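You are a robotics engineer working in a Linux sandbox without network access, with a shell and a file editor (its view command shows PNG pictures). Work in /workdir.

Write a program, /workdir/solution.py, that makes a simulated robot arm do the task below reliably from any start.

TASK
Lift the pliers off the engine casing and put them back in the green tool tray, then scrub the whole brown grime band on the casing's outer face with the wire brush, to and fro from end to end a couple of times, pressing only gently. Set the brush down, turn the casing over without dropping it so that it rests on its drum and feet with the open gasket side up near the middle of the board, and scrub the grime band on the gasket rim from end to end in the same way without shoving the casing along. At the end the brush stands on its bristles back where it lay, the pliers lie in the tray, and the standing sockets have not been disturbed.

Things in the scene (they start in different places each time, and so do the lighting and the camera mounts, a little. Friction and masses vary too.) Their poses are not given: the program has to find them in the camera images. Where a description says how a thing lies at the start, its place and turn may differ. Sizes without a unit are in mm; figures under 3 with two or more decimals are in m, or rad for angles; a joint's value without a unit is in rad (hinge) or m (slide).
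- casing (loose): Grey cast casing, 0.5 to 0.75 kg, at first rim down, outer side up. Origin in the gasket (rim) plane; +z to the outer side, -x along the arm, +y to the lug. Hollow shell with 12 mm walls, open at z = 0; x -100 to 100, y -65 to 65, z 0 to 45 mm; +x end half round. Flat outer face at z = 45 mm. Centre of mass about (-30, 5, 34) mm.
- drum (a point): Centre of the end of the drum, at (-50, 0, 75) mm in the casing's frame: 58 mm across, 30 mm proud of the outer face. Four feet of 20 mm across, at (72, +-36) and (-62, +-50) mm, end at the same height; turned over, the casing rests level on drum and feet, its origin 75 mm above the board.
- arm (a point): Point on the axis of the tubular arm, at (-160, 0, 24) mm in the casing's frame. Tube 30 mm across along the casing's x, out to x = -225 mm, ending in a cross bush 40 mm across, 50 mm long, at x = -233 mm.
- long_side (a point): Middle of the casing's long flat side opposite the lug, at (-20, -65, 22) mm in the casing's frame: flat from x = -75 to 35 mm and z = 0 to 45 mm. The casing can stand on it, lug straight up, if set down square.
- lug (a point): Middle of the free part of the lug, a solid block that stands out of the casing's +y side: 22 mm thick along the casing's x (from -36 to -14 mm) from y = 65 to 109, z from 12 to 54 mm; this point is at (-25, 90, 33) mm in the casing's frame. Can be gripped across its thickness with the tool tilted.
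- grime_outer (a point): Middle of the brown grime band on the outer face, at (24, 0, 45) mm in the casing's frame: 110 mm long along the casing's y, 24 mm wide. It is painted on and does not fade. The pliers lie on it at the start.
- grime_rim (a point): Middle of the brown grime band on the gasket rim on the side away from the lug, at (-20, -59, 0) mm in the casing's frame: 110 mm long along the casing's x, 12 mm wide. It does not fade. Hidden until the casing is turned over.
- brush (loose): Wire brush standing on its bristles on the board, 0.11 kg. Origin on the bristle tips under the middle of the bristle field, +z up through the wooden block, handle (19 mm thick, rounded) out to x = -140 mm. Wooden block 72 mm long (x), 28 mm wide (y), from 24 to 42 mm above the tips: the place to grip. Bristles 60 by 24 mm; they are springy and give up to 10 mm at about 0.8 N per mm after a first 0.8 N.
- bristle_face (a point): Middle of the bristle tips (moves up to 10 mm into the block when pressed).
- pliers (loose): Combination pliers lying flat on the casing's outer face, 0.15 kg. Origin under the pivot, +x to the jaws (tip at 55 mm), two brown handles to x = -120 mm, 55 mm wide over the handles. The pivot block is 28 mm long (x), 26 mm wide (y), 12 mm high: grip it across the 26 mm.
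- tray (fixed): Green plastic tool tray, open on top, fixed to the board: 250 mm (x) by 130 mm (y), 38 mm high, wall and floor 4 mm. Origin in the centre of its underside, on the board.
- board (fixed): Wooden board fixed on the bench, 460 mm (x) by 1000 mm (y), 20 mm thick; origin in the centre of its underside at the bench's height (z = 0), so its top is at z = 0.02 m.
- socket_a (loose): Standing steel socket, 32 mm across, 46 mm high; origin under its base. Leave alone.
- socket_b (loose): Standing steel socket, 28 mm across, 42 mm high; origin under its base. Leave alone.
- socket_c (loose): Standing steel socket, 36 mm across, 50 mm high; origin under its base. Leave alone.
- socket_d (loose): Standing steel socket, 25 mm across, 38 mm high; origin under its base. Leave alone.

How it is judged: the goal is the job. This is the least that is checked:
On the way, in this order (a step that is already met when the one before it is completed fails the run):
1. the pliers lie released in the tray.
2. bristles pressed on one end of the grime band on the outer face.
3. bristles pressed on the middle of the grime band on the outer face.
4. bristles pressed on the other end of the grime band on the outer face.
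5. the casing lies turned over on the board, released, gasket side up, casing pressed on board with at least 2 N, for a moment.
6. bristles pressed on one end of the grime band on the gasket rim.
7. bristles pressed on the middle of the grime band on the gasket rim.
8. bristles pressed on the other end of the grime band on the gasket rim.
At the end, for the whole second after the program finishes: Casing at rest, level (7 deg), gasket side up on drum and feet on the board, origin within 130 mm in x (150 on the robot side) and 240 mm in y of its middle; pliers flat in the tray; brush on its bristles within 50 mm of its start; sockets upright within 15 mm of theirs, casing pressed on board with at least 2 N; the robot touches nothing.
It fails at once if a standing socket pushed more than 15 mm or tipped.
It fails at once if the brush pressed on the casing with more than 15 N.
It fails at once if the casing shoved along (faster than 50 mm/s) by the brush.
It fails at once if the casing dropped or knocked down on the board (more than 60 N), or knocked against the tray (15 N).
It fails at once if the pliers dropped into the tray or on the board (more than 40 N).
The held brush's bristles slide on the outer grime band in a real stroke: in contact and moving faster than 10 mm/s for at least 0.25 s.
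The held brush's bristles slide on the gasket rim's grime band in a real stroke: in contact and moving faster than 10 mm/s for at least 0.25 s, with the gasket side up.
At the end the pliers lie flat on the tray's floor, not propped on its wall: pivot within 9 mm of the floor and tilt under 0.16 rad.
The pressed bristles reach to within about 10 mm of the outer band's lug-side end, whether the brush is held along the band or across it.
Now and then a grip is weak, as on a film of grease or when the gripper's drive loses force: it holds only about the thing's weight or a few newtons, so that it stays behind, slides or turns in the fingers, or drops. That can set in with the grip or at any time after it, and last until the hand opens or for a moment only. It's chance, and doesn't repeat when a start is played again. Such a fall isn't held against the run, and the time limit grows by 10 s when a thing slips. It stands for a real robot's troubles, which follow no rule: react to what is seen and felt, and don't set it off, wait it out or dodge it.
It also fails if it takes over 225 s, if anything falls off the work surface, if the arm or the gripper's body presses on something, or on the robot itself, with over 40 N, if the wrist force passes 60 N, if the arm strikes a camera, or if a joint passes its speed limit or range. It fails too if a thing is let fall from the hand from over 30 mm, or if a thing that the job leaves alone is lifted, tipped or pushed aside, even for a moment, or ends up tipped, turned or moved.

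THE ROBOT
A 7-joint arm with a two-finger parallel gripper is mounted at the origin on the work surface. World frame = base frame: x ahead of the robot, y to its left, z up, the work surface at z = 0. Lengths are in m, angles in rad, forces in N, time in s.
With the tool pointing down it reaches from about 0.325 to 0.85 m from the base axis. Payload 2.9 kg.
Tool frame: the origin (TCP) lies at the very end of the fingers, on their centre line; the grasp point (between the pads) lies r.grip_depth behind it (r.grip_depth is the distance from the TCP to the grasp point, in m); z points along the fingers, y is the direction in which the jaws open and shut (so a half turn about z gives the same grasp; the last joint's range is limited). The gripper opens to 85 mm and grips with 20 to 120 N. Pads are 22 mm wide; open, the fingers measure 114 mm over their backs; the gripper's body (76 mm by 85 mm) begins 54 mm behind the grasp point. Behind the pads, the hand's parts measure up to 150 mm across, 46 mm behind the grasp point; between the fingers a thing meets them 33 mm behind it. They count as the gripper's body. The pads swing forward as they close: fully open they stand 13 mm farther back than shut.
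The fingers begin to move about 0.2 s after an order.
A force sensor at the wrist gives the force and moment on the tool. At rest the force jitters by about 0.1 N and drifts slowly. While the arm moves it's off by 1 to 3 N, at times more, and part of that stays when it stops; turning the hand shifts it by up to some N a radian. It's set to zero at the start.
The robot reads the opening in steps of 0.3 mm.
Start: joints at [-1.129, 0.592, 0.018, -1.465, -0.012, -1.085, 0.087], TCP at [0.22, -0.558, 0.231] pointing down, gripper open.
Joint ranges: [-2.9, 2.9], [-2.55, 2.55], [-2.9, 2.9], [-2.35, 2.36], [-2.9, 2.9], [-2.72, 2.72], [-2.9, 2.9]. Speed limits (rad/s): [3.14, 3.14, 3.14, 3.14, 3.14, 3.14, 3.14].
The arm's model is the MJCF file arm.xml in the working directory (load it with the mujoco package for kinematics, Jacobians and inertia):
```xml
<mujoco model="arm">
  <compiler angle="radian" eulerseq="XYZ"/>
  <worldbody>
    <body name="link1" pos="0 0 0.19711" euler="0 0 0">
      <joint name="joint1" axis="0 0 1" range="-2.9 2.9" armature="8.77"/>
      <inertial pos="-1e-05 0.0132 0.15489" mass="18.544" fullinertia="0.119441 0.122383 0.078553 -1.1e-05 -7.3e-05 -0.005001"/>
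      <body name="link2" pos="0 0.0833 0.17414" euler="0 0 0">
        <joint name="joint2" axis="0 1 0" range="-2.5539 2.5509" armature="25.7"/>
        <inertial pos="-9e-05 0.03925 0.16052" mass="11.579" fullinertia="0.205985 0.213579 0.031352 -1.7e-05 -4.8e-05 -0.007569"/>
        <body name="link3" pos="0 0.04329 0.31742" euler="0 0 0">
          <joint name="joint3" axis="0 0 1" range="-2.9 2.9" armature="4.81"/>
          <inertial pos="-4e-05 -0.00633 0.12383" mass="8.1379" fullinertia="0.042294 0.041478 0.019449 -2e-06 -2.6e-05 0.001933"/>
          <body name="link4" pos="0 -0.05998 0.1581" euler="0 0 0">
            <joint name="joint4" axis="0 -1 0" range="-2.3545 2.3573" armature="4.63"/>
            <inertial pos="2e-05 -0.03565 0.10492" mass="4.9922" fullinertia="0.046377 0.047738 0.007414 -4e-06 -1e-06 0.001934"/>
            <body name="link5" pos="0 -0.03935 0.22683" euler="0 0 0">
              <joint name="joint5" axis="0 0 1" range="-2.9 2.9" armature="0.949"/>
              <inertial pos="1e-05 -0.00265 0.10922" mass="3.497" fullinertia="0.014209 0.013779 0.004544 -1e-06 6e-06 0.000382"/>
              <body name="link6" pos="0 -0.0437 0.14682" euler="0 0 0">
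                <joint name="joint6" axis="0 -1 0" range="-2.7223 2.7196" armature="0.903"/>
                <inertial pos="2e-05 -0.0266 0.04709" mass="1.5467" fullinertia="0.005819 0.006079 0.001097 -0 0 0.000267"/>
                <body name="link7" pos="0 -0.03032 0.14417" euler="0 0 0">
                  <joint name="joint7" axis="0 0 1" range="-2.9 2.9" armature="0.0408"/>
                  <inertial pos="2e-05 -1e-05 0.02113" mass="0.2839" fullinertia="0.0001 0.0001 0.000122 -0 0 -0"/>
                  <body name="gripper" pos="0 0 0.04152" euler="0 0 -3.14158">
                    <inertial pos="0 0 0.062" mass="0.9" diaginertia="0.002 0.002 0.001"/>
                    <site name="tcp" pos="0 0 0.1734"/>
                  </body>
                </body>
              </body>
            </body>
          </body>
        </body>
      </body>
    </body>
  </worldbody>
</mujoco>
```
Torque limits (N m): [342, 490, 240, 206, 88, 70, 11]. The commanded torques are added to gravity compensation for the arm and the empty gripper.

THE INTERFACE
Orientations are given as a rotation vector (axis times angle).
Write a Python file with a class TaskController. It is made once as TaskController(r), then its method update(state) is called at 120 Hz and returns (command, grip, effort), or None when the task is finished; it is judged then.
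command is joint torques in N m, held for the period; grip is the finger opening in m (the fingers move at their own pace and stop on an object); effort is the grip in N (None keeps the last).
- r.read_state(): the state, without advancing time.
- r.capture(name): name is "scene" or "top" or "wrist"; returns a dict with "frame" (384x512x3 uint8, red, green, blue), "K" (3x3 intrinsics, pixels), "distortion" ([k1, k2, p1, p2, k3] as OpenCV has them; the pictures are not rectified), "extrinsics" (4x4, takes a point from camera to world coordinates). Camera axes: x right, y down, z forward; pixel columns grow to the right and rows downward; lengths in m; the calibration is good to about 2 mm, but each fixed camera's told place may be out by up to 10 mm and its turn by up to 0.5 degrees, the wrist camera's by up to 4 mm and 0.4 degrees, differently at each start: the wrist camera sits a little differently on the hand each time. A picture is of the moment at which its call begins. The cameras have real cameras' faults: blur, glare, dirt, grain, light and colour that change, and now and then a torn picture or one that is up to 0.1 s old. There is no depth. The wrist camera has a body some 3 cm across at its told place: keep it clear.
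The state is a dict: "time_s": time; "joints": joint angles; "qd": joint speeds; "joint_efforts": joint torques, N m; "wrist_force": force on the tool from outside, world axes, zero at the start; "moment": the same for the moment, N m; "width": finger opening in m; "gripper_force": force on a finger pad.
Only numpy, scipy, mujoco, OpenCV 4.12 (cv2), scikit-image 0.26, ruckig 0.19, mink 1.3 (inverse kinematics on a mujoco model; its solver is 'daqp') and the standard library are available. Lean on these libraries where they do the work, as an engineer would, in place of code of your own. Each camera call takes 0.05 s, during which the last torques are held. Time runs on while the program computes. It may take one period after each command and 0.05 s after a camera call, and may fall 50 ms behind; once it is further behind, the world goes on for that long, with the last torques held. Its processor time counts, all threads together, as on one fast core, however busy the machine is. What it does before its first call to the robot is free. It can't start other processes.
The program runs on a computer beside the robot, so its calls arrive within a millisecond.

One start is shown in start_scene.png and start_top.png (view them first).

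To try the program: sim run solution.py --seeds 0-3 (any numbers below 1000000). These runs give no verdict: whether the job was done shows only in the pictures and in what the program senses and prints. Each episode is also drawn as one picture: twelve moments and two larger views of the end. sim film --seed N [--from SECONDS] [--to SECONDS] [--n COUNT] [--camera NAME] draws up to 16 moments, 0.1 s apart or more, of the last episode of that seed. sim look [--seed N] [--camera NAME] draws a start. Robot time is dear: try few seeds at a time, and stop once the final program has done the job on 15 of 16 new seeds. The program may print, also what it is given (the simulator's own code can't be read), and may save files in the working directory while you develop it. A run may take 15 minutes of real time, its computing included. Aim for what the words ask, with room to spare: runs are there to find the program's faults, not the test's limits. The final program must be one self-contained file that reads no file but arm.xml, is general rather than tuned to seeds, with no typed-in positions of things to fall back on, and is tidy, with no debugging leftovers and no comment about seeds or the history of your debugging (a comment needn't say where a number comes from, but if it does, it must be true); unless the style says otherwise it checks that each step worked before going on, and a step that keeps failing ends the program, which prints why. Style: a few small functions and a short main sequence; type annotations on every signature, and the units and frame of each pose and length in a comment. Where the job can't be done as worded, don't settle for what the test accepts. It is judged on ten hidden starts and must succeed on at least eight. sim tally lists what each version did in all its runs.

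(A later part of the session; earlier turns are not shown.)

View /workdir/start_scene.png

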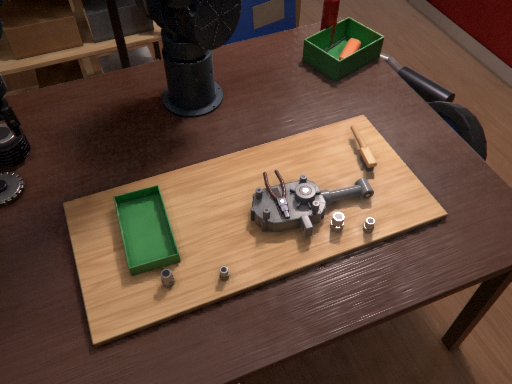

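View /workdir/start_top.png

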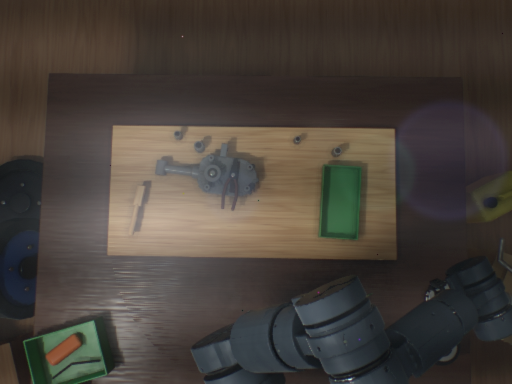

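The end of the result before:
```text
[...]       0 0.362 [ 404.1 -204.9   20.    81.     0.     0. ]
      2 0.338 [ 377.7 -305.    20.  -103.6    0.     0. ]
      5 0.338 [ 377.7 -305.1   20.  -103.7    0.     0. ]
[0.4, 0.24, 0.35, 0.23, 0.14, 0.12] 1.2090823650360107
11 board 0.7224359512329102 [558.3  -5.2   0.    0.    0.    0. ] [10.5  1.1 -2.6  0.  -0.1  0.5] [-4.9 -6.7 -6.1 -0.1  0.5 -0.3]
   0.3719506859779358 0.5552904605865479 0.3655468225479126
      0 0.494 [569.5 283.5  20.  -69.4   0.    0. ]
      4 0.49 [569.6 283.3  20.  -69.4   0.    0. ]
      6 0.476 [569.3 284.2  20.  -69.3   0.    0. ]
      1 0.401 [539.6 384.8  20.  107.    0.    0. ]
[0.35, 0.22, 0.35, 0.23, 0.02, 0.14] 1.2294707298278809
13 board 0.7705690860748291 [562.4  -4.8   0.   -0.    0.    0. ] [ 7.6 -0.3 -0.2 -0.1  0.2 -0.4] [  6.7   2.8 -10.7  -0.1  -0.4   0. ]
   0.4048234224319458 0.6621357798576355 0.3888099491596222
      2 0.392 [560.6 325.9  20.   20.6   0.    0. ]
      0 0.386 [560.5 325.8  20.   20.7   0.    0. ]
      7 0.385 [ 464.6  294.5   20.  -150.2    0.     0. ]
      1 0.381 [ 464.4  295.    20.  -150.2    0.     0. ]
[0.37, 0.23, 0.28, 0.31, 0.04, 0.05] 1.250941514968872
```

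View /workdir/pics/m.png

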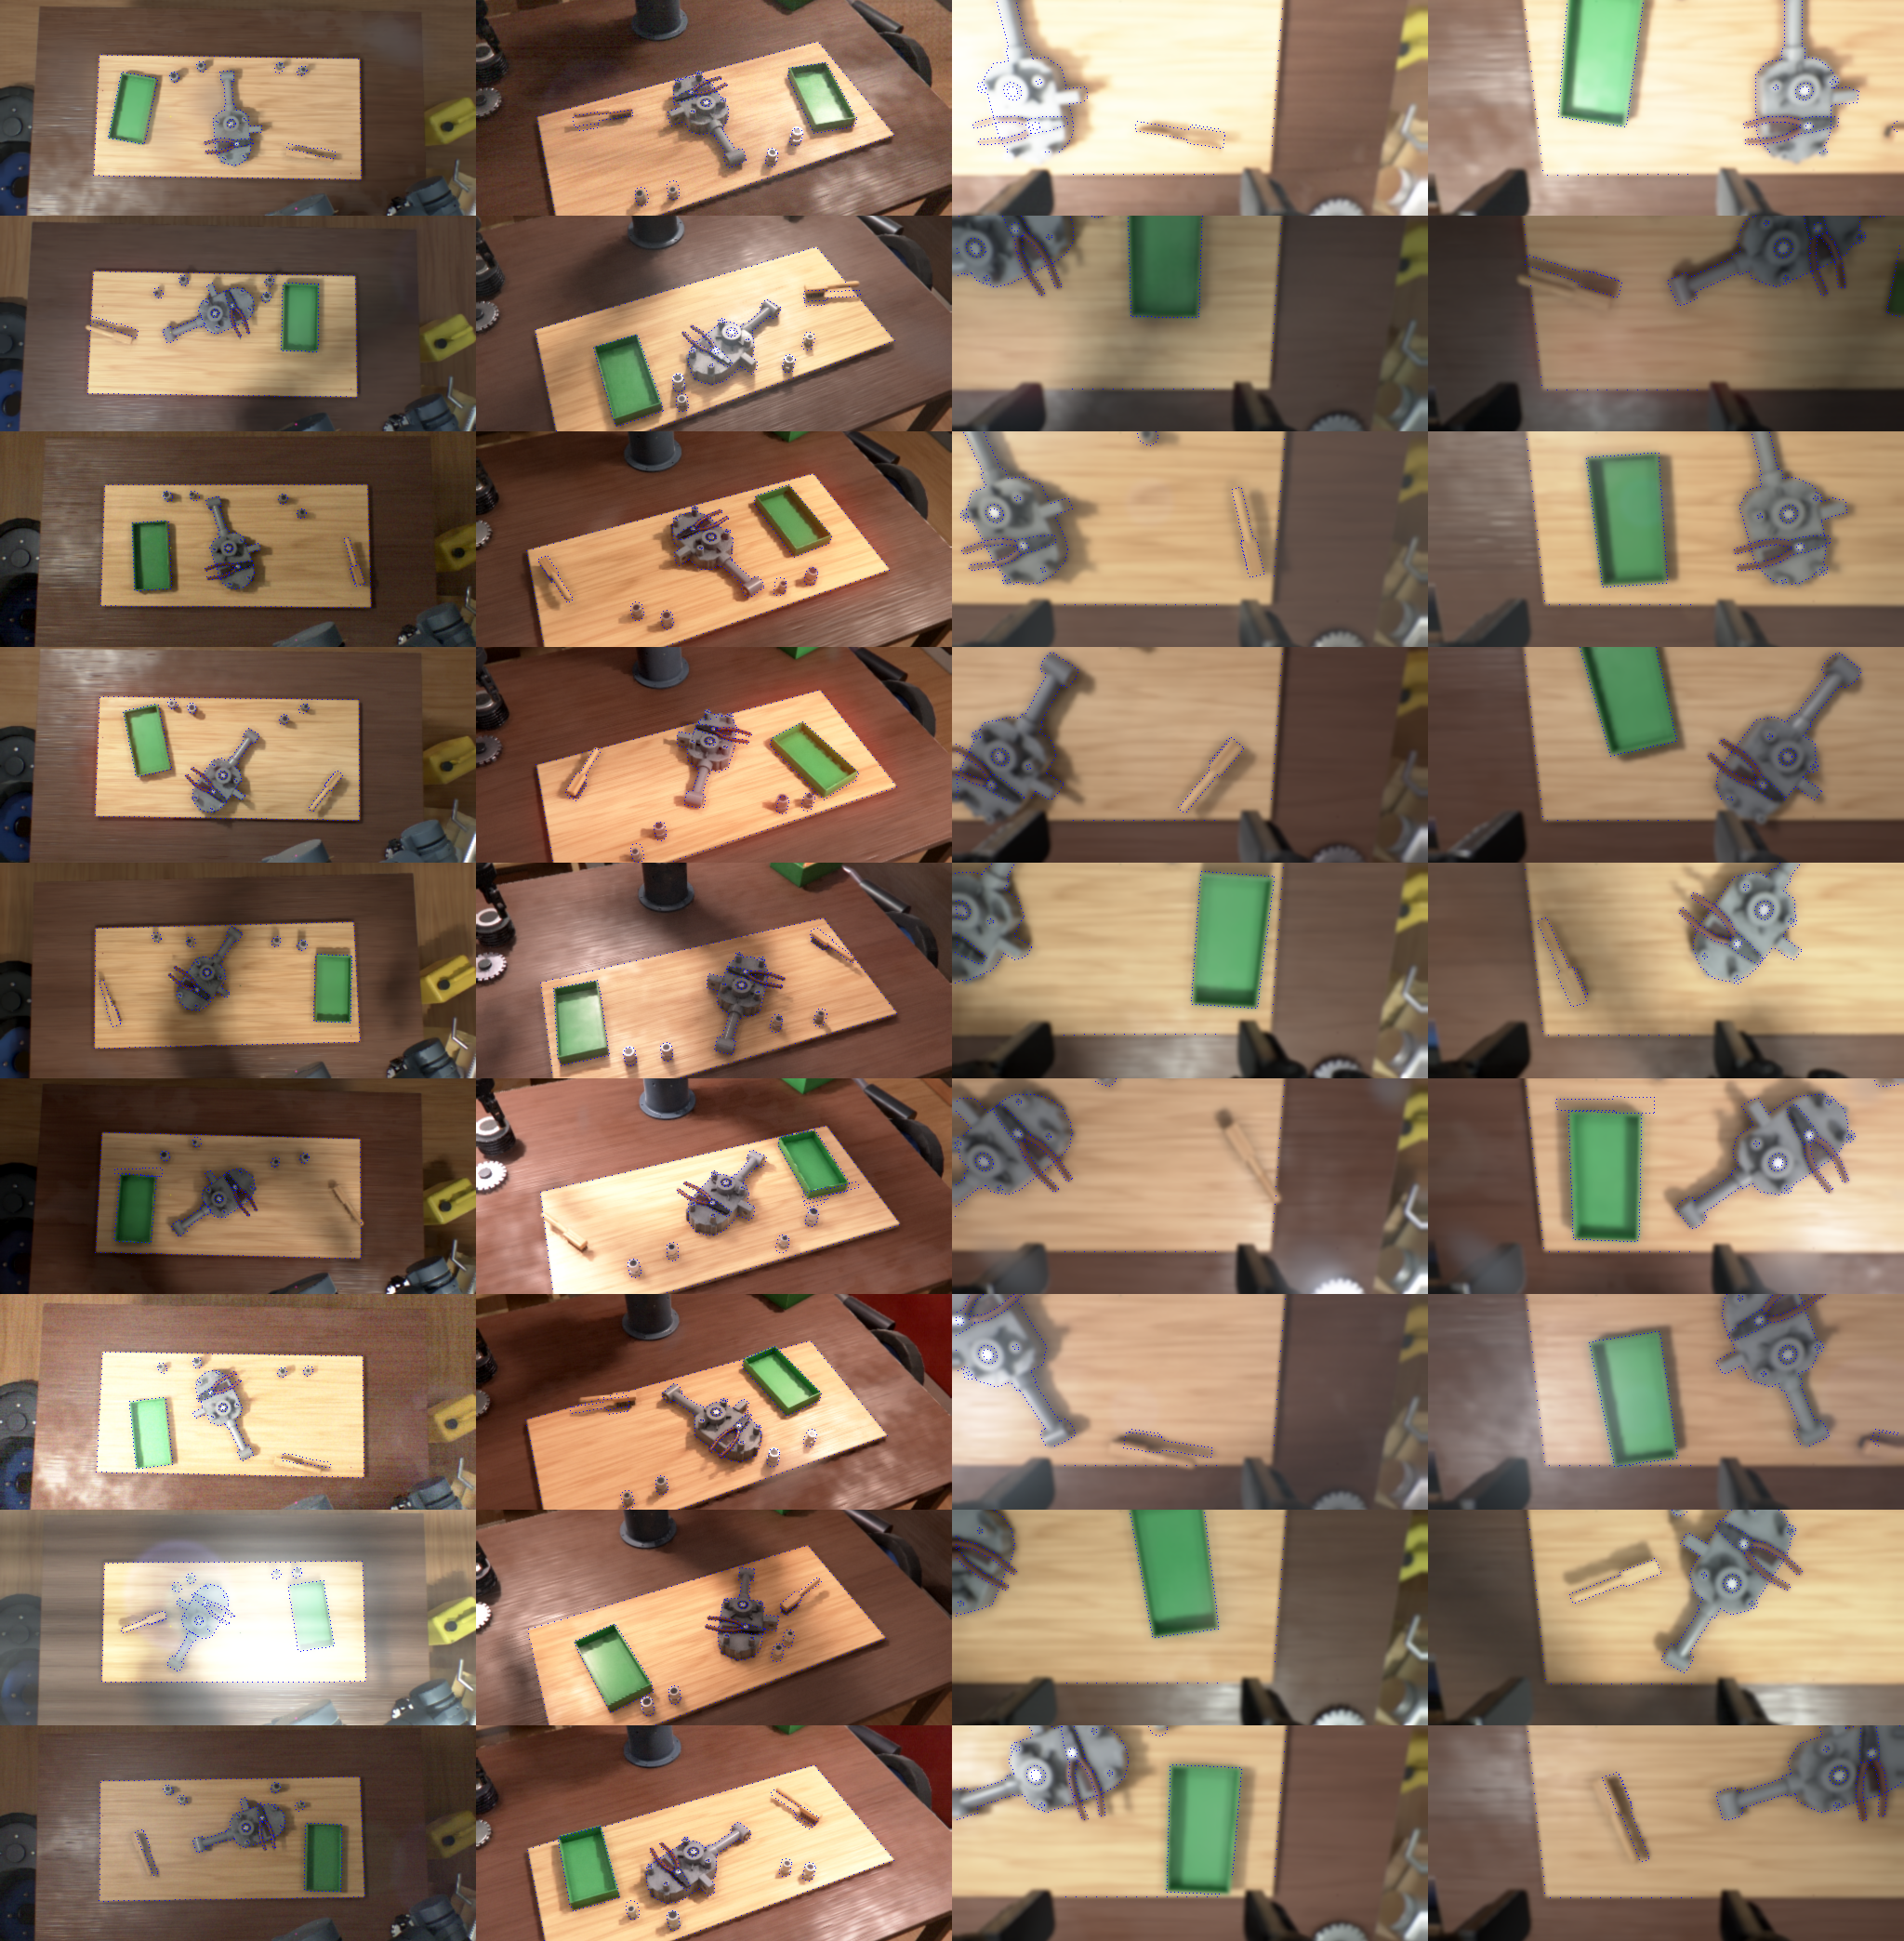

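```bash
cd /workdir; cat > dev/m3.py <<'E'
from vz import *
ims=[]
for s,c in {0:(.43,-.3),1:(.54,.42),2:(.49,-.44),4:(.5,.43),8:(.53,-.45),9:(.39,-.25),13:(.52,.33)}.items():
    V=load(f'data/v{s}.pkl')
    for v in (V[0],V[1],V[3],V[2 if c[1]<0 else 4]):
        p=v.project(np.r_[c,.04]);h=40 if v.camera!='wrist' else 70
        f=lambda im:cv2.resize(cv2.getRectSubPix(np.clip(im,0,255).astype('u1'),(2*h,2*h),tuple(p)),(160,160))
        l=v.shades['bright']/1.5;bg=cv2.medianBlur(np.clip((l-3)*90,0,255).astype('u1'),51)/90+3
        g=lambda a:np.dstack([a]*3)
        ims+=[f(v.image[...,::-1]),f(g(200+(l-bg)*200)),f(g(v.shades['grey']*255))]
grid(ims,12,'pics/m.png')
E
python dev/m3.py
```

View /workdir/pics/m.png

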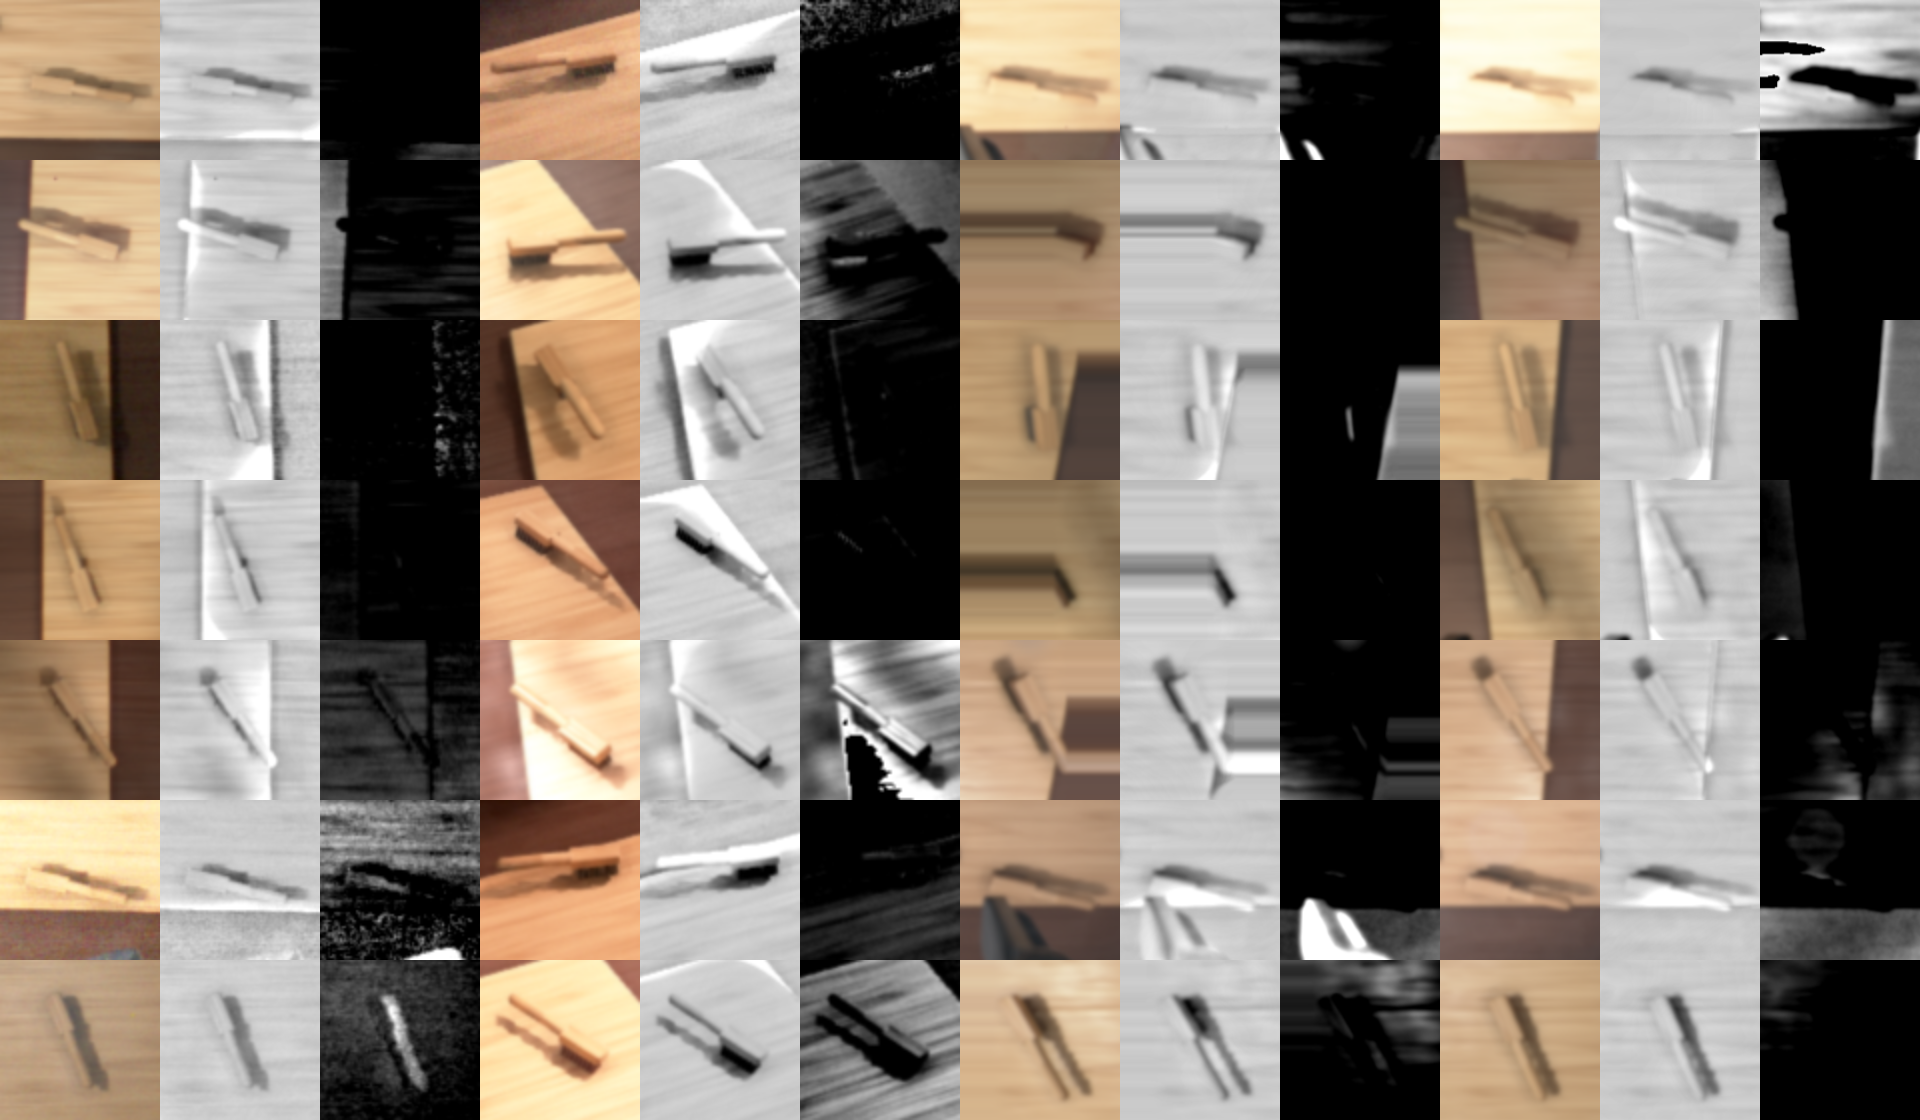

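```bash
cd /workdir; PYTHONPATH=dev python - <<'E'
from ed import ed
import re
s=open('src/20_vision.py').read()
def between(a,b): return s[s.index(a):s.index(b)]
ed('src/20_vision.py',
between('        lit = np.clip','            "red"'),'''        self.shades = {
            "bright": 1.5 * light, "dark": -1.5 * light, "green": greenness, "grey": greyness,
''',
between('    def discount_border','def outline'),'''    def silhouette(self, things: Sequence[tuple[Shape, Frame]]) -> Array:
        mask = np.zeros(self.image.shape[:2], np.uint8)
        for shape, where in things:
            for part in shape.parts:
                cv2.fillConvexPoly(mask, cv2.convexHull(np.rint(self.project(apply(where, part))).astype(np.int32)), 1)
        return mask

    def single_out_brush(self, board: Frame, others: Sequence[tuple[Shape, Frame]]) -> None:
        """Add the brush's shades: its wood is as light as the board, its bristles darker than shadow."""
        margin = np.ones((11, 11) if self.camera == "wrist" else (5, 5))
        on_board = self.silhouette([(BOARD, board)])
        taken = cv2.dilate(self.silhouette(others), margin)
        bare = cv2.erode(on_board, margin) * (1 - taken)
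        light = self.shades["bright"] / 1.5
        level, weight = light[::4, ::4], bare[::4, ::4] + np.float32(1e-3)
        for _ in range(3):
            level = cv2.GaussianBlur(light[::4, ::4] * weight, (0, 0), len(margin))
            level /= cv2.GaussianBlur(weight, (0, 0), len(margin))
            weight = bare[::4, ::4] * (light[::4, ::4] > level - 0.08) + np.float32(1e-3)
        gloom = cv2.resize(level, light.shape[::-1]) - light
        self.shades["bare"] = bare.astype(np.float32)
        self.shades["wood"] = np.clip(1.25 - gloom / 0.25, 0, 1)
        self.shades["bristle"] = np.clip(gloom / 0.8 - 0.2, 0, 1) * bare


''',
'''        likeness = np.roll(level, 2, axis=1) if shade == "wood" else fall / (fall + 0.04)
''','''        likeness = fall / (fall + 0.04)
        if shade == "wood":
            likeness = np.roll(level, 3 if view.camera == "wrist" else 2, axis=1)
            likeness *= sample(view.shades["bare"], pixels[shades == shade])
''',
between('def top_down','    match[:, ~area]'),'''def top_down(views: list[View], cue: str, height: float) -> Array:
    """Map of a shade, or of the edges on the bare board, at a world height (m), averaged over the views."""
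    total, count = 0.0, 0.3
    for view in views:
        pixels = view.project(MAP + (0, 0, height))
        seen = view.sees(pixels)[..., None]
        if cue == "edges":
            layer = edge_field(sample(view.shades["bright"], pixels), 0.05)
        else:
            layer = sample(view.shades[cue] - (cue == "wood"), pixels)[..., None]
        if cue in ("edges", "wood"):
            layer *= sample(view.shades["bare"], pixels)[..., None]
        total, count = total + layer * seen, count + seen
    return (total / count).astype(np.float32)


def template(parts: list[Array], cue: str) -> Array:
    """What parts (world, m) look like in a top-down map of the cue, centred on the world's z axis."""
    half = int(np.abs(np.concatenate(parts)[:, :2]).max() / CELL) + 7
    fine = np.zeros((6 * half + 3, 6 * half + 3), np.uint8)
    for part in parts:
        cv2.fillConvexPoly(fine, cv2.convexHull(np.rint(3 * (part[:, 1::-1] / CELL + half) + 1).astype(np.int32)), 255)
    mask = cv2.resize(fine, (2 * half + 1, 2 * half + 1), interpolation=cv2.INTER_AREA).astype(np.float32) / 255
    if cue == "edges":
        edges = edge_field(mask, 0.25)
        return edges / np.linalg.norm(edges, axis=2).sum()
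    ring = cv2.dilate(mask, cv2.getStructuringElement(cv2.MORPH_ELLIPSE, (11, 11))) - mask
    return (mask / mask.sum() - ring / ring.sum())[..., None]


def candidates(shape: Shape, rest: Frame, views: list[View], area: Array, turns: int = 48) -> Iterator[Frame]:
    """Likely frames, best first, of a thing that lies as in `rest` at any yaw, in the map cells `area`."""
    cues = BRUSH_CUES if shape is BRUSH else [(shape.shades[0], shape.shades[0], 1.0)]
    yaws = np.linspace(0, 2 * np.pi, turns, endpoint=False)
    match = np.zeros((turns, *area.shape), np.float32)
    for cue, shade, weight in cues:
        parts = [apply(rest, part) for part, own in zip(shape.parts, shape.shades) if own == shade]
        ground = top_down(views, cue, parts[0][:, 2].mean() + {"wood": 0.005, "bristle": -0.006}.get(shade, 0))
        for sheet, yaw in zip(match, yaws):
            kernels = template([apply(frame(yaw=yaw), part) for part in parts], cue)
            for layer, kernel in zip(cv2.split(ground), cv2.split(kernels)):
                sheet += weight * cv2.filter2D(layer, -1, kernel, borderType=cv2.BORDER_REPLICATE)
''','FREE = np.ones(6)\n','''FREE = np.ones(6)
BRUSH_CUES = [("edges", "wood", 1.0), ("wood", "wood", 1.0), ("bristle", "bristle", 2.0)]  # map, parts, weight
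''')
ed('src/10_shapes.py','dark=[box((-30, 30)','bristle=[box((-30, 30)')
E
cat > dev/m2.py <<'E'
from vz import *
ims=[]
def loads(s):
    m={n:np.eye(4) for n in CAMERA_DOUBT};d=pickle.load(open(f'data/s{s}.pkl','rb'))[1];return [View(n,d[n],m) for n in('top','scene')]
for s in range(16):
    V=load(f'data/v{s}.pkl')[:5] if os.path.exists(f'data/v{s}.pkl') else loads(s);t=time.time()
    b=search(BOARD,[np.eye(4)],V[:2],MAP[...,0]>0,1);b=fit(BOARD,b.where,V[2:] or V[:1],.015)
    b=fit(BOARD,b.where,V,freedom=FLAT*0,cameras=('top','scene'));A=over(BOARD,b.where,MAP,-.01)
    c=search(CASING,[CASING.resting()],V,A);tr=search(TRAY,[TRAY.resting()],V,A,1);p=search(PLIERS,[PLIERS.resting(floor=.065)],V,A);print(s,ps(b.where),np.array([b.score,c.score,tr.score,p.score]))
    A&=cKDTree(apply(c.where,CASING.cloud)[:,:2]).query(MAP[...,:2],distance_upper_bound=.03)[0]>.022
    S=[fit(SOCKET,g,V,rounds=1) for g in islice((g for g in candidates(SOCKET,SOCKET.resting(),V,A,1)),4)]
    it=[(CASING,c.where),(PLIERS,p.where),(TRAY,tr.where)]+[(SOCKET,x.where) for x in S]
    for v in V: v.single_out_brush(b.where,it)
    R=[fit(BRUSH,g,V,.005,rounds=2) for g in islice(candidates(BRUSH,BRUSH.resting(),V,A),6)]
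    for i,r in sorted(enumerate(R),key=lambda x:-x[1].score)[:3]: print('     ',i,round(r.score,3),ps(r.where))
    r=max(R,key=lambda r:r.score)
    for v in (V[0],V[1],V[min(len(V)-1,2 if r.where[1,3]<0 else 4)]):
        h=40 if v.camera!='wrist' else 80
        ims.append(cv2.resize(cv2.getRectSubPix(draw(v,[(BRUSH,r.where)],3),(6*h,6*h),tuple(3*v.project(apply(r.where,[-.05,0,.03])))),(200,200),interpolation=cv2.INTER_AREA))
grid(ims,9,'pics/m.png')
E
python dev/m2.py
```

View /workdir/pics/m.png

```text
0 [556.4   1.7   0.   -0.    0.    0. ] [0.7911 0.3395 0.5256 0.3905]
      0 0.3 [ 415.7 -251.5   20.    78.5    0.     0. ]
      2 0.284 [ 415.7 -251.8   20.    78.6    0.     0. ]
      4 0.275 [ 389.2 -352.4   20.  -106.9    0.     0. ]
1 [557.9   3.2   0.   -0.    0.    0. ] [0.7818 0.391  0.6168 0.3913]
      0 0.257 [ 527.1  382.5   20.  -105.7    0.     0. ]
      2 0.246 [550.4 486.6  20.   80.    0.    0. ]
      1 0.176 [ 559.1  358.    20.  -118.5    0.     0. ]
2 [558.6  -2.9   0.   -0.1   0.    0. ] [0.8174 0.3873 0.4876 0.4121]
      0 0.346 [ 445. -448.   20. -164.    0.    0.]
      2 0.215 [ 574.3 -402.9   20.    20.5    0.     0. ]
      1 0.15 [425.8 219.6  20.  168.5   0.    0. ]
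3 [559.4   1.2   0.    0.    0.    0. ] [0.8019 0.396  0.5031 0.5096]
      0 0.462 [ 476.7 -393.3   20.   -37.6    0.     0. ]
      3 0.43 [ 477.4 -393.1   20.   -37.4    0.     0. ]
      2 0.371 [ 485.7 -400.3   20.   -37.4    0.     0. ]
4 [562.    0.3   0.    0.1   0.    0. ] [0.7715 0.4114 0.5847 0.4463]
      0 0.306 [ 450.3  421.    20.  -160.1    0.     0. ]
      1 0.296 [ 450.   420.8   20.  -159.5    0.     0. ]
      5 0.215 [495.3 439.5  20.   24.8   0.    0. ]
5 [559.1  -0.6   0.  179.6   0.    0. ] [0.8466 0.4602 0.6822 0.5611]
      0 0.405 [ 492.9 -275.1   20.   -41.6    0.     0. ]
      4 0.379 [ 421.1 -201.2   20.   134.5    0.     0. ]
      1 0.325 [ 520.  -303.7   20.   -43.7    0.     0. ]
6 [559.3  -5.2   0.    0.3   0.    0. ] [0.8257 0.4342 0.6782 0.5274]
      2 0.286 [ 431.  -233.1   20.    62.     0.     0. ]
      1 0.261 [ 418.7 -250.4   20.    62.8    0.     0. ]
      0 0.257 [ 371.8 -335.9   20.  -125.3    0.     0. ]
7 [562.6  -2.5   0.    0.3   0.    0. ] [0.8443 0.456  0.7292 0.4468]
      0 0.328 [470.3 372.6  20.  -77.2   0.    0. ]
      3 0.305 [476.  349.1  20.  -77.3   0.    0. ]
      2 0.281 [447.9 481.5  20.  102.4   0.    0. ]
8 [559.   -1.4   0.   -0.1   0.    0. ] [0.8039 0.38   0.6505 0.5051]
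      1 0.272 [ 565.  -422.7   20.    34.7    0.     0. ]
      2 0.245 [ 479.7 -484.9   20.  -142.5    0.     0. ]
      0 0.239 [ 598.5 -397.    20.    35.8    0.     0. ]
9 [563.  -3.   0.  -0.   0.   0.] [0.7482 0.3597 0.535  0.3927]
      0 0.274 [ 378.3 -201.5   20.    76.9    0.     0. ]
      5 0.274 [ 377.9 -201.7   20.    77.     0.     0. ]
      3 0.232 [ 377.2 -200.9   20.    78.2    0.     0. ]
10 [553.1   8.5   0.   -0.1   0.    0. ] [0.8342 0.4679 0.7208 0.5132]
      1 0.265 [ 418.3  415.9   20.  -144.9    0.     0. ]
      0 0.256 [ 420.6  412.9   20.  -162.5    0.     0. ]
      3 0.256 [ 416.9  416.1   20.  -145.5    0.     0. ]
11 [558.3  -5.2   0.    0.    0.    0. ] [0.7224 0.3719 0.5553 0.3655]
      0 0.449 [569.2 283.8  20.  -68.2   0.    0. ]
      1 0.374 [538.5 385.2  20.  107.1   0.    0. ]
      3 0.366 [538.5 384.9  20.  107.2   0.    0. ]
12 [560.3  -0.3   0.    0.2   0.    0. ] [0.7961 0.4013 0.6519 0.4582]
      0 0.462 [581.7 394.5  20.    2.4   0.    0. ]
      4 0.364 [572.8 394.2  20.    2.5   0.    0. ]
      1 0.34 [591.1 394.8  20.    2.3   0.    0. ]
13 [562.4  -4.8   0.   -0.    0.    0. ] [0.7706 0.4048 0.6621 0.3888]
      0 0.275 [551.2 355.   20.   21.    0.    0. ]
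      5 0.257 [553.5 355.3  20.   20.6   0.    0. ]
      1 0.183 [551.9 351.8  20.   41.9   0.    0. ]
14 [560.4   8.    0.    0.4   0.    0. ] [0.8162 0.4622 0.728  0.5511]
      5 0.301 [ 395.7  452.7   20.  -114.6    0.     0. ]
      0 0.297 [ 396.6  453.9   20.  -116.3    0.     0. ]
      2 0.287 [ 395.3  451.8   20.  -110.3    0.     0. ]
15 [558.3   3.2   0.    0.1   0.    0. ] [0.8317 0.5021 0.6969 0.5717]
      0 0.348 [440.  394.7  20.  -30.9   0.    0. ]
      1 0.339 [476.9 372.4  20.  -30.9   0.    0. ]
      3 0.309 [347.3 447.1  20.  150.7   0.    0. ]
```

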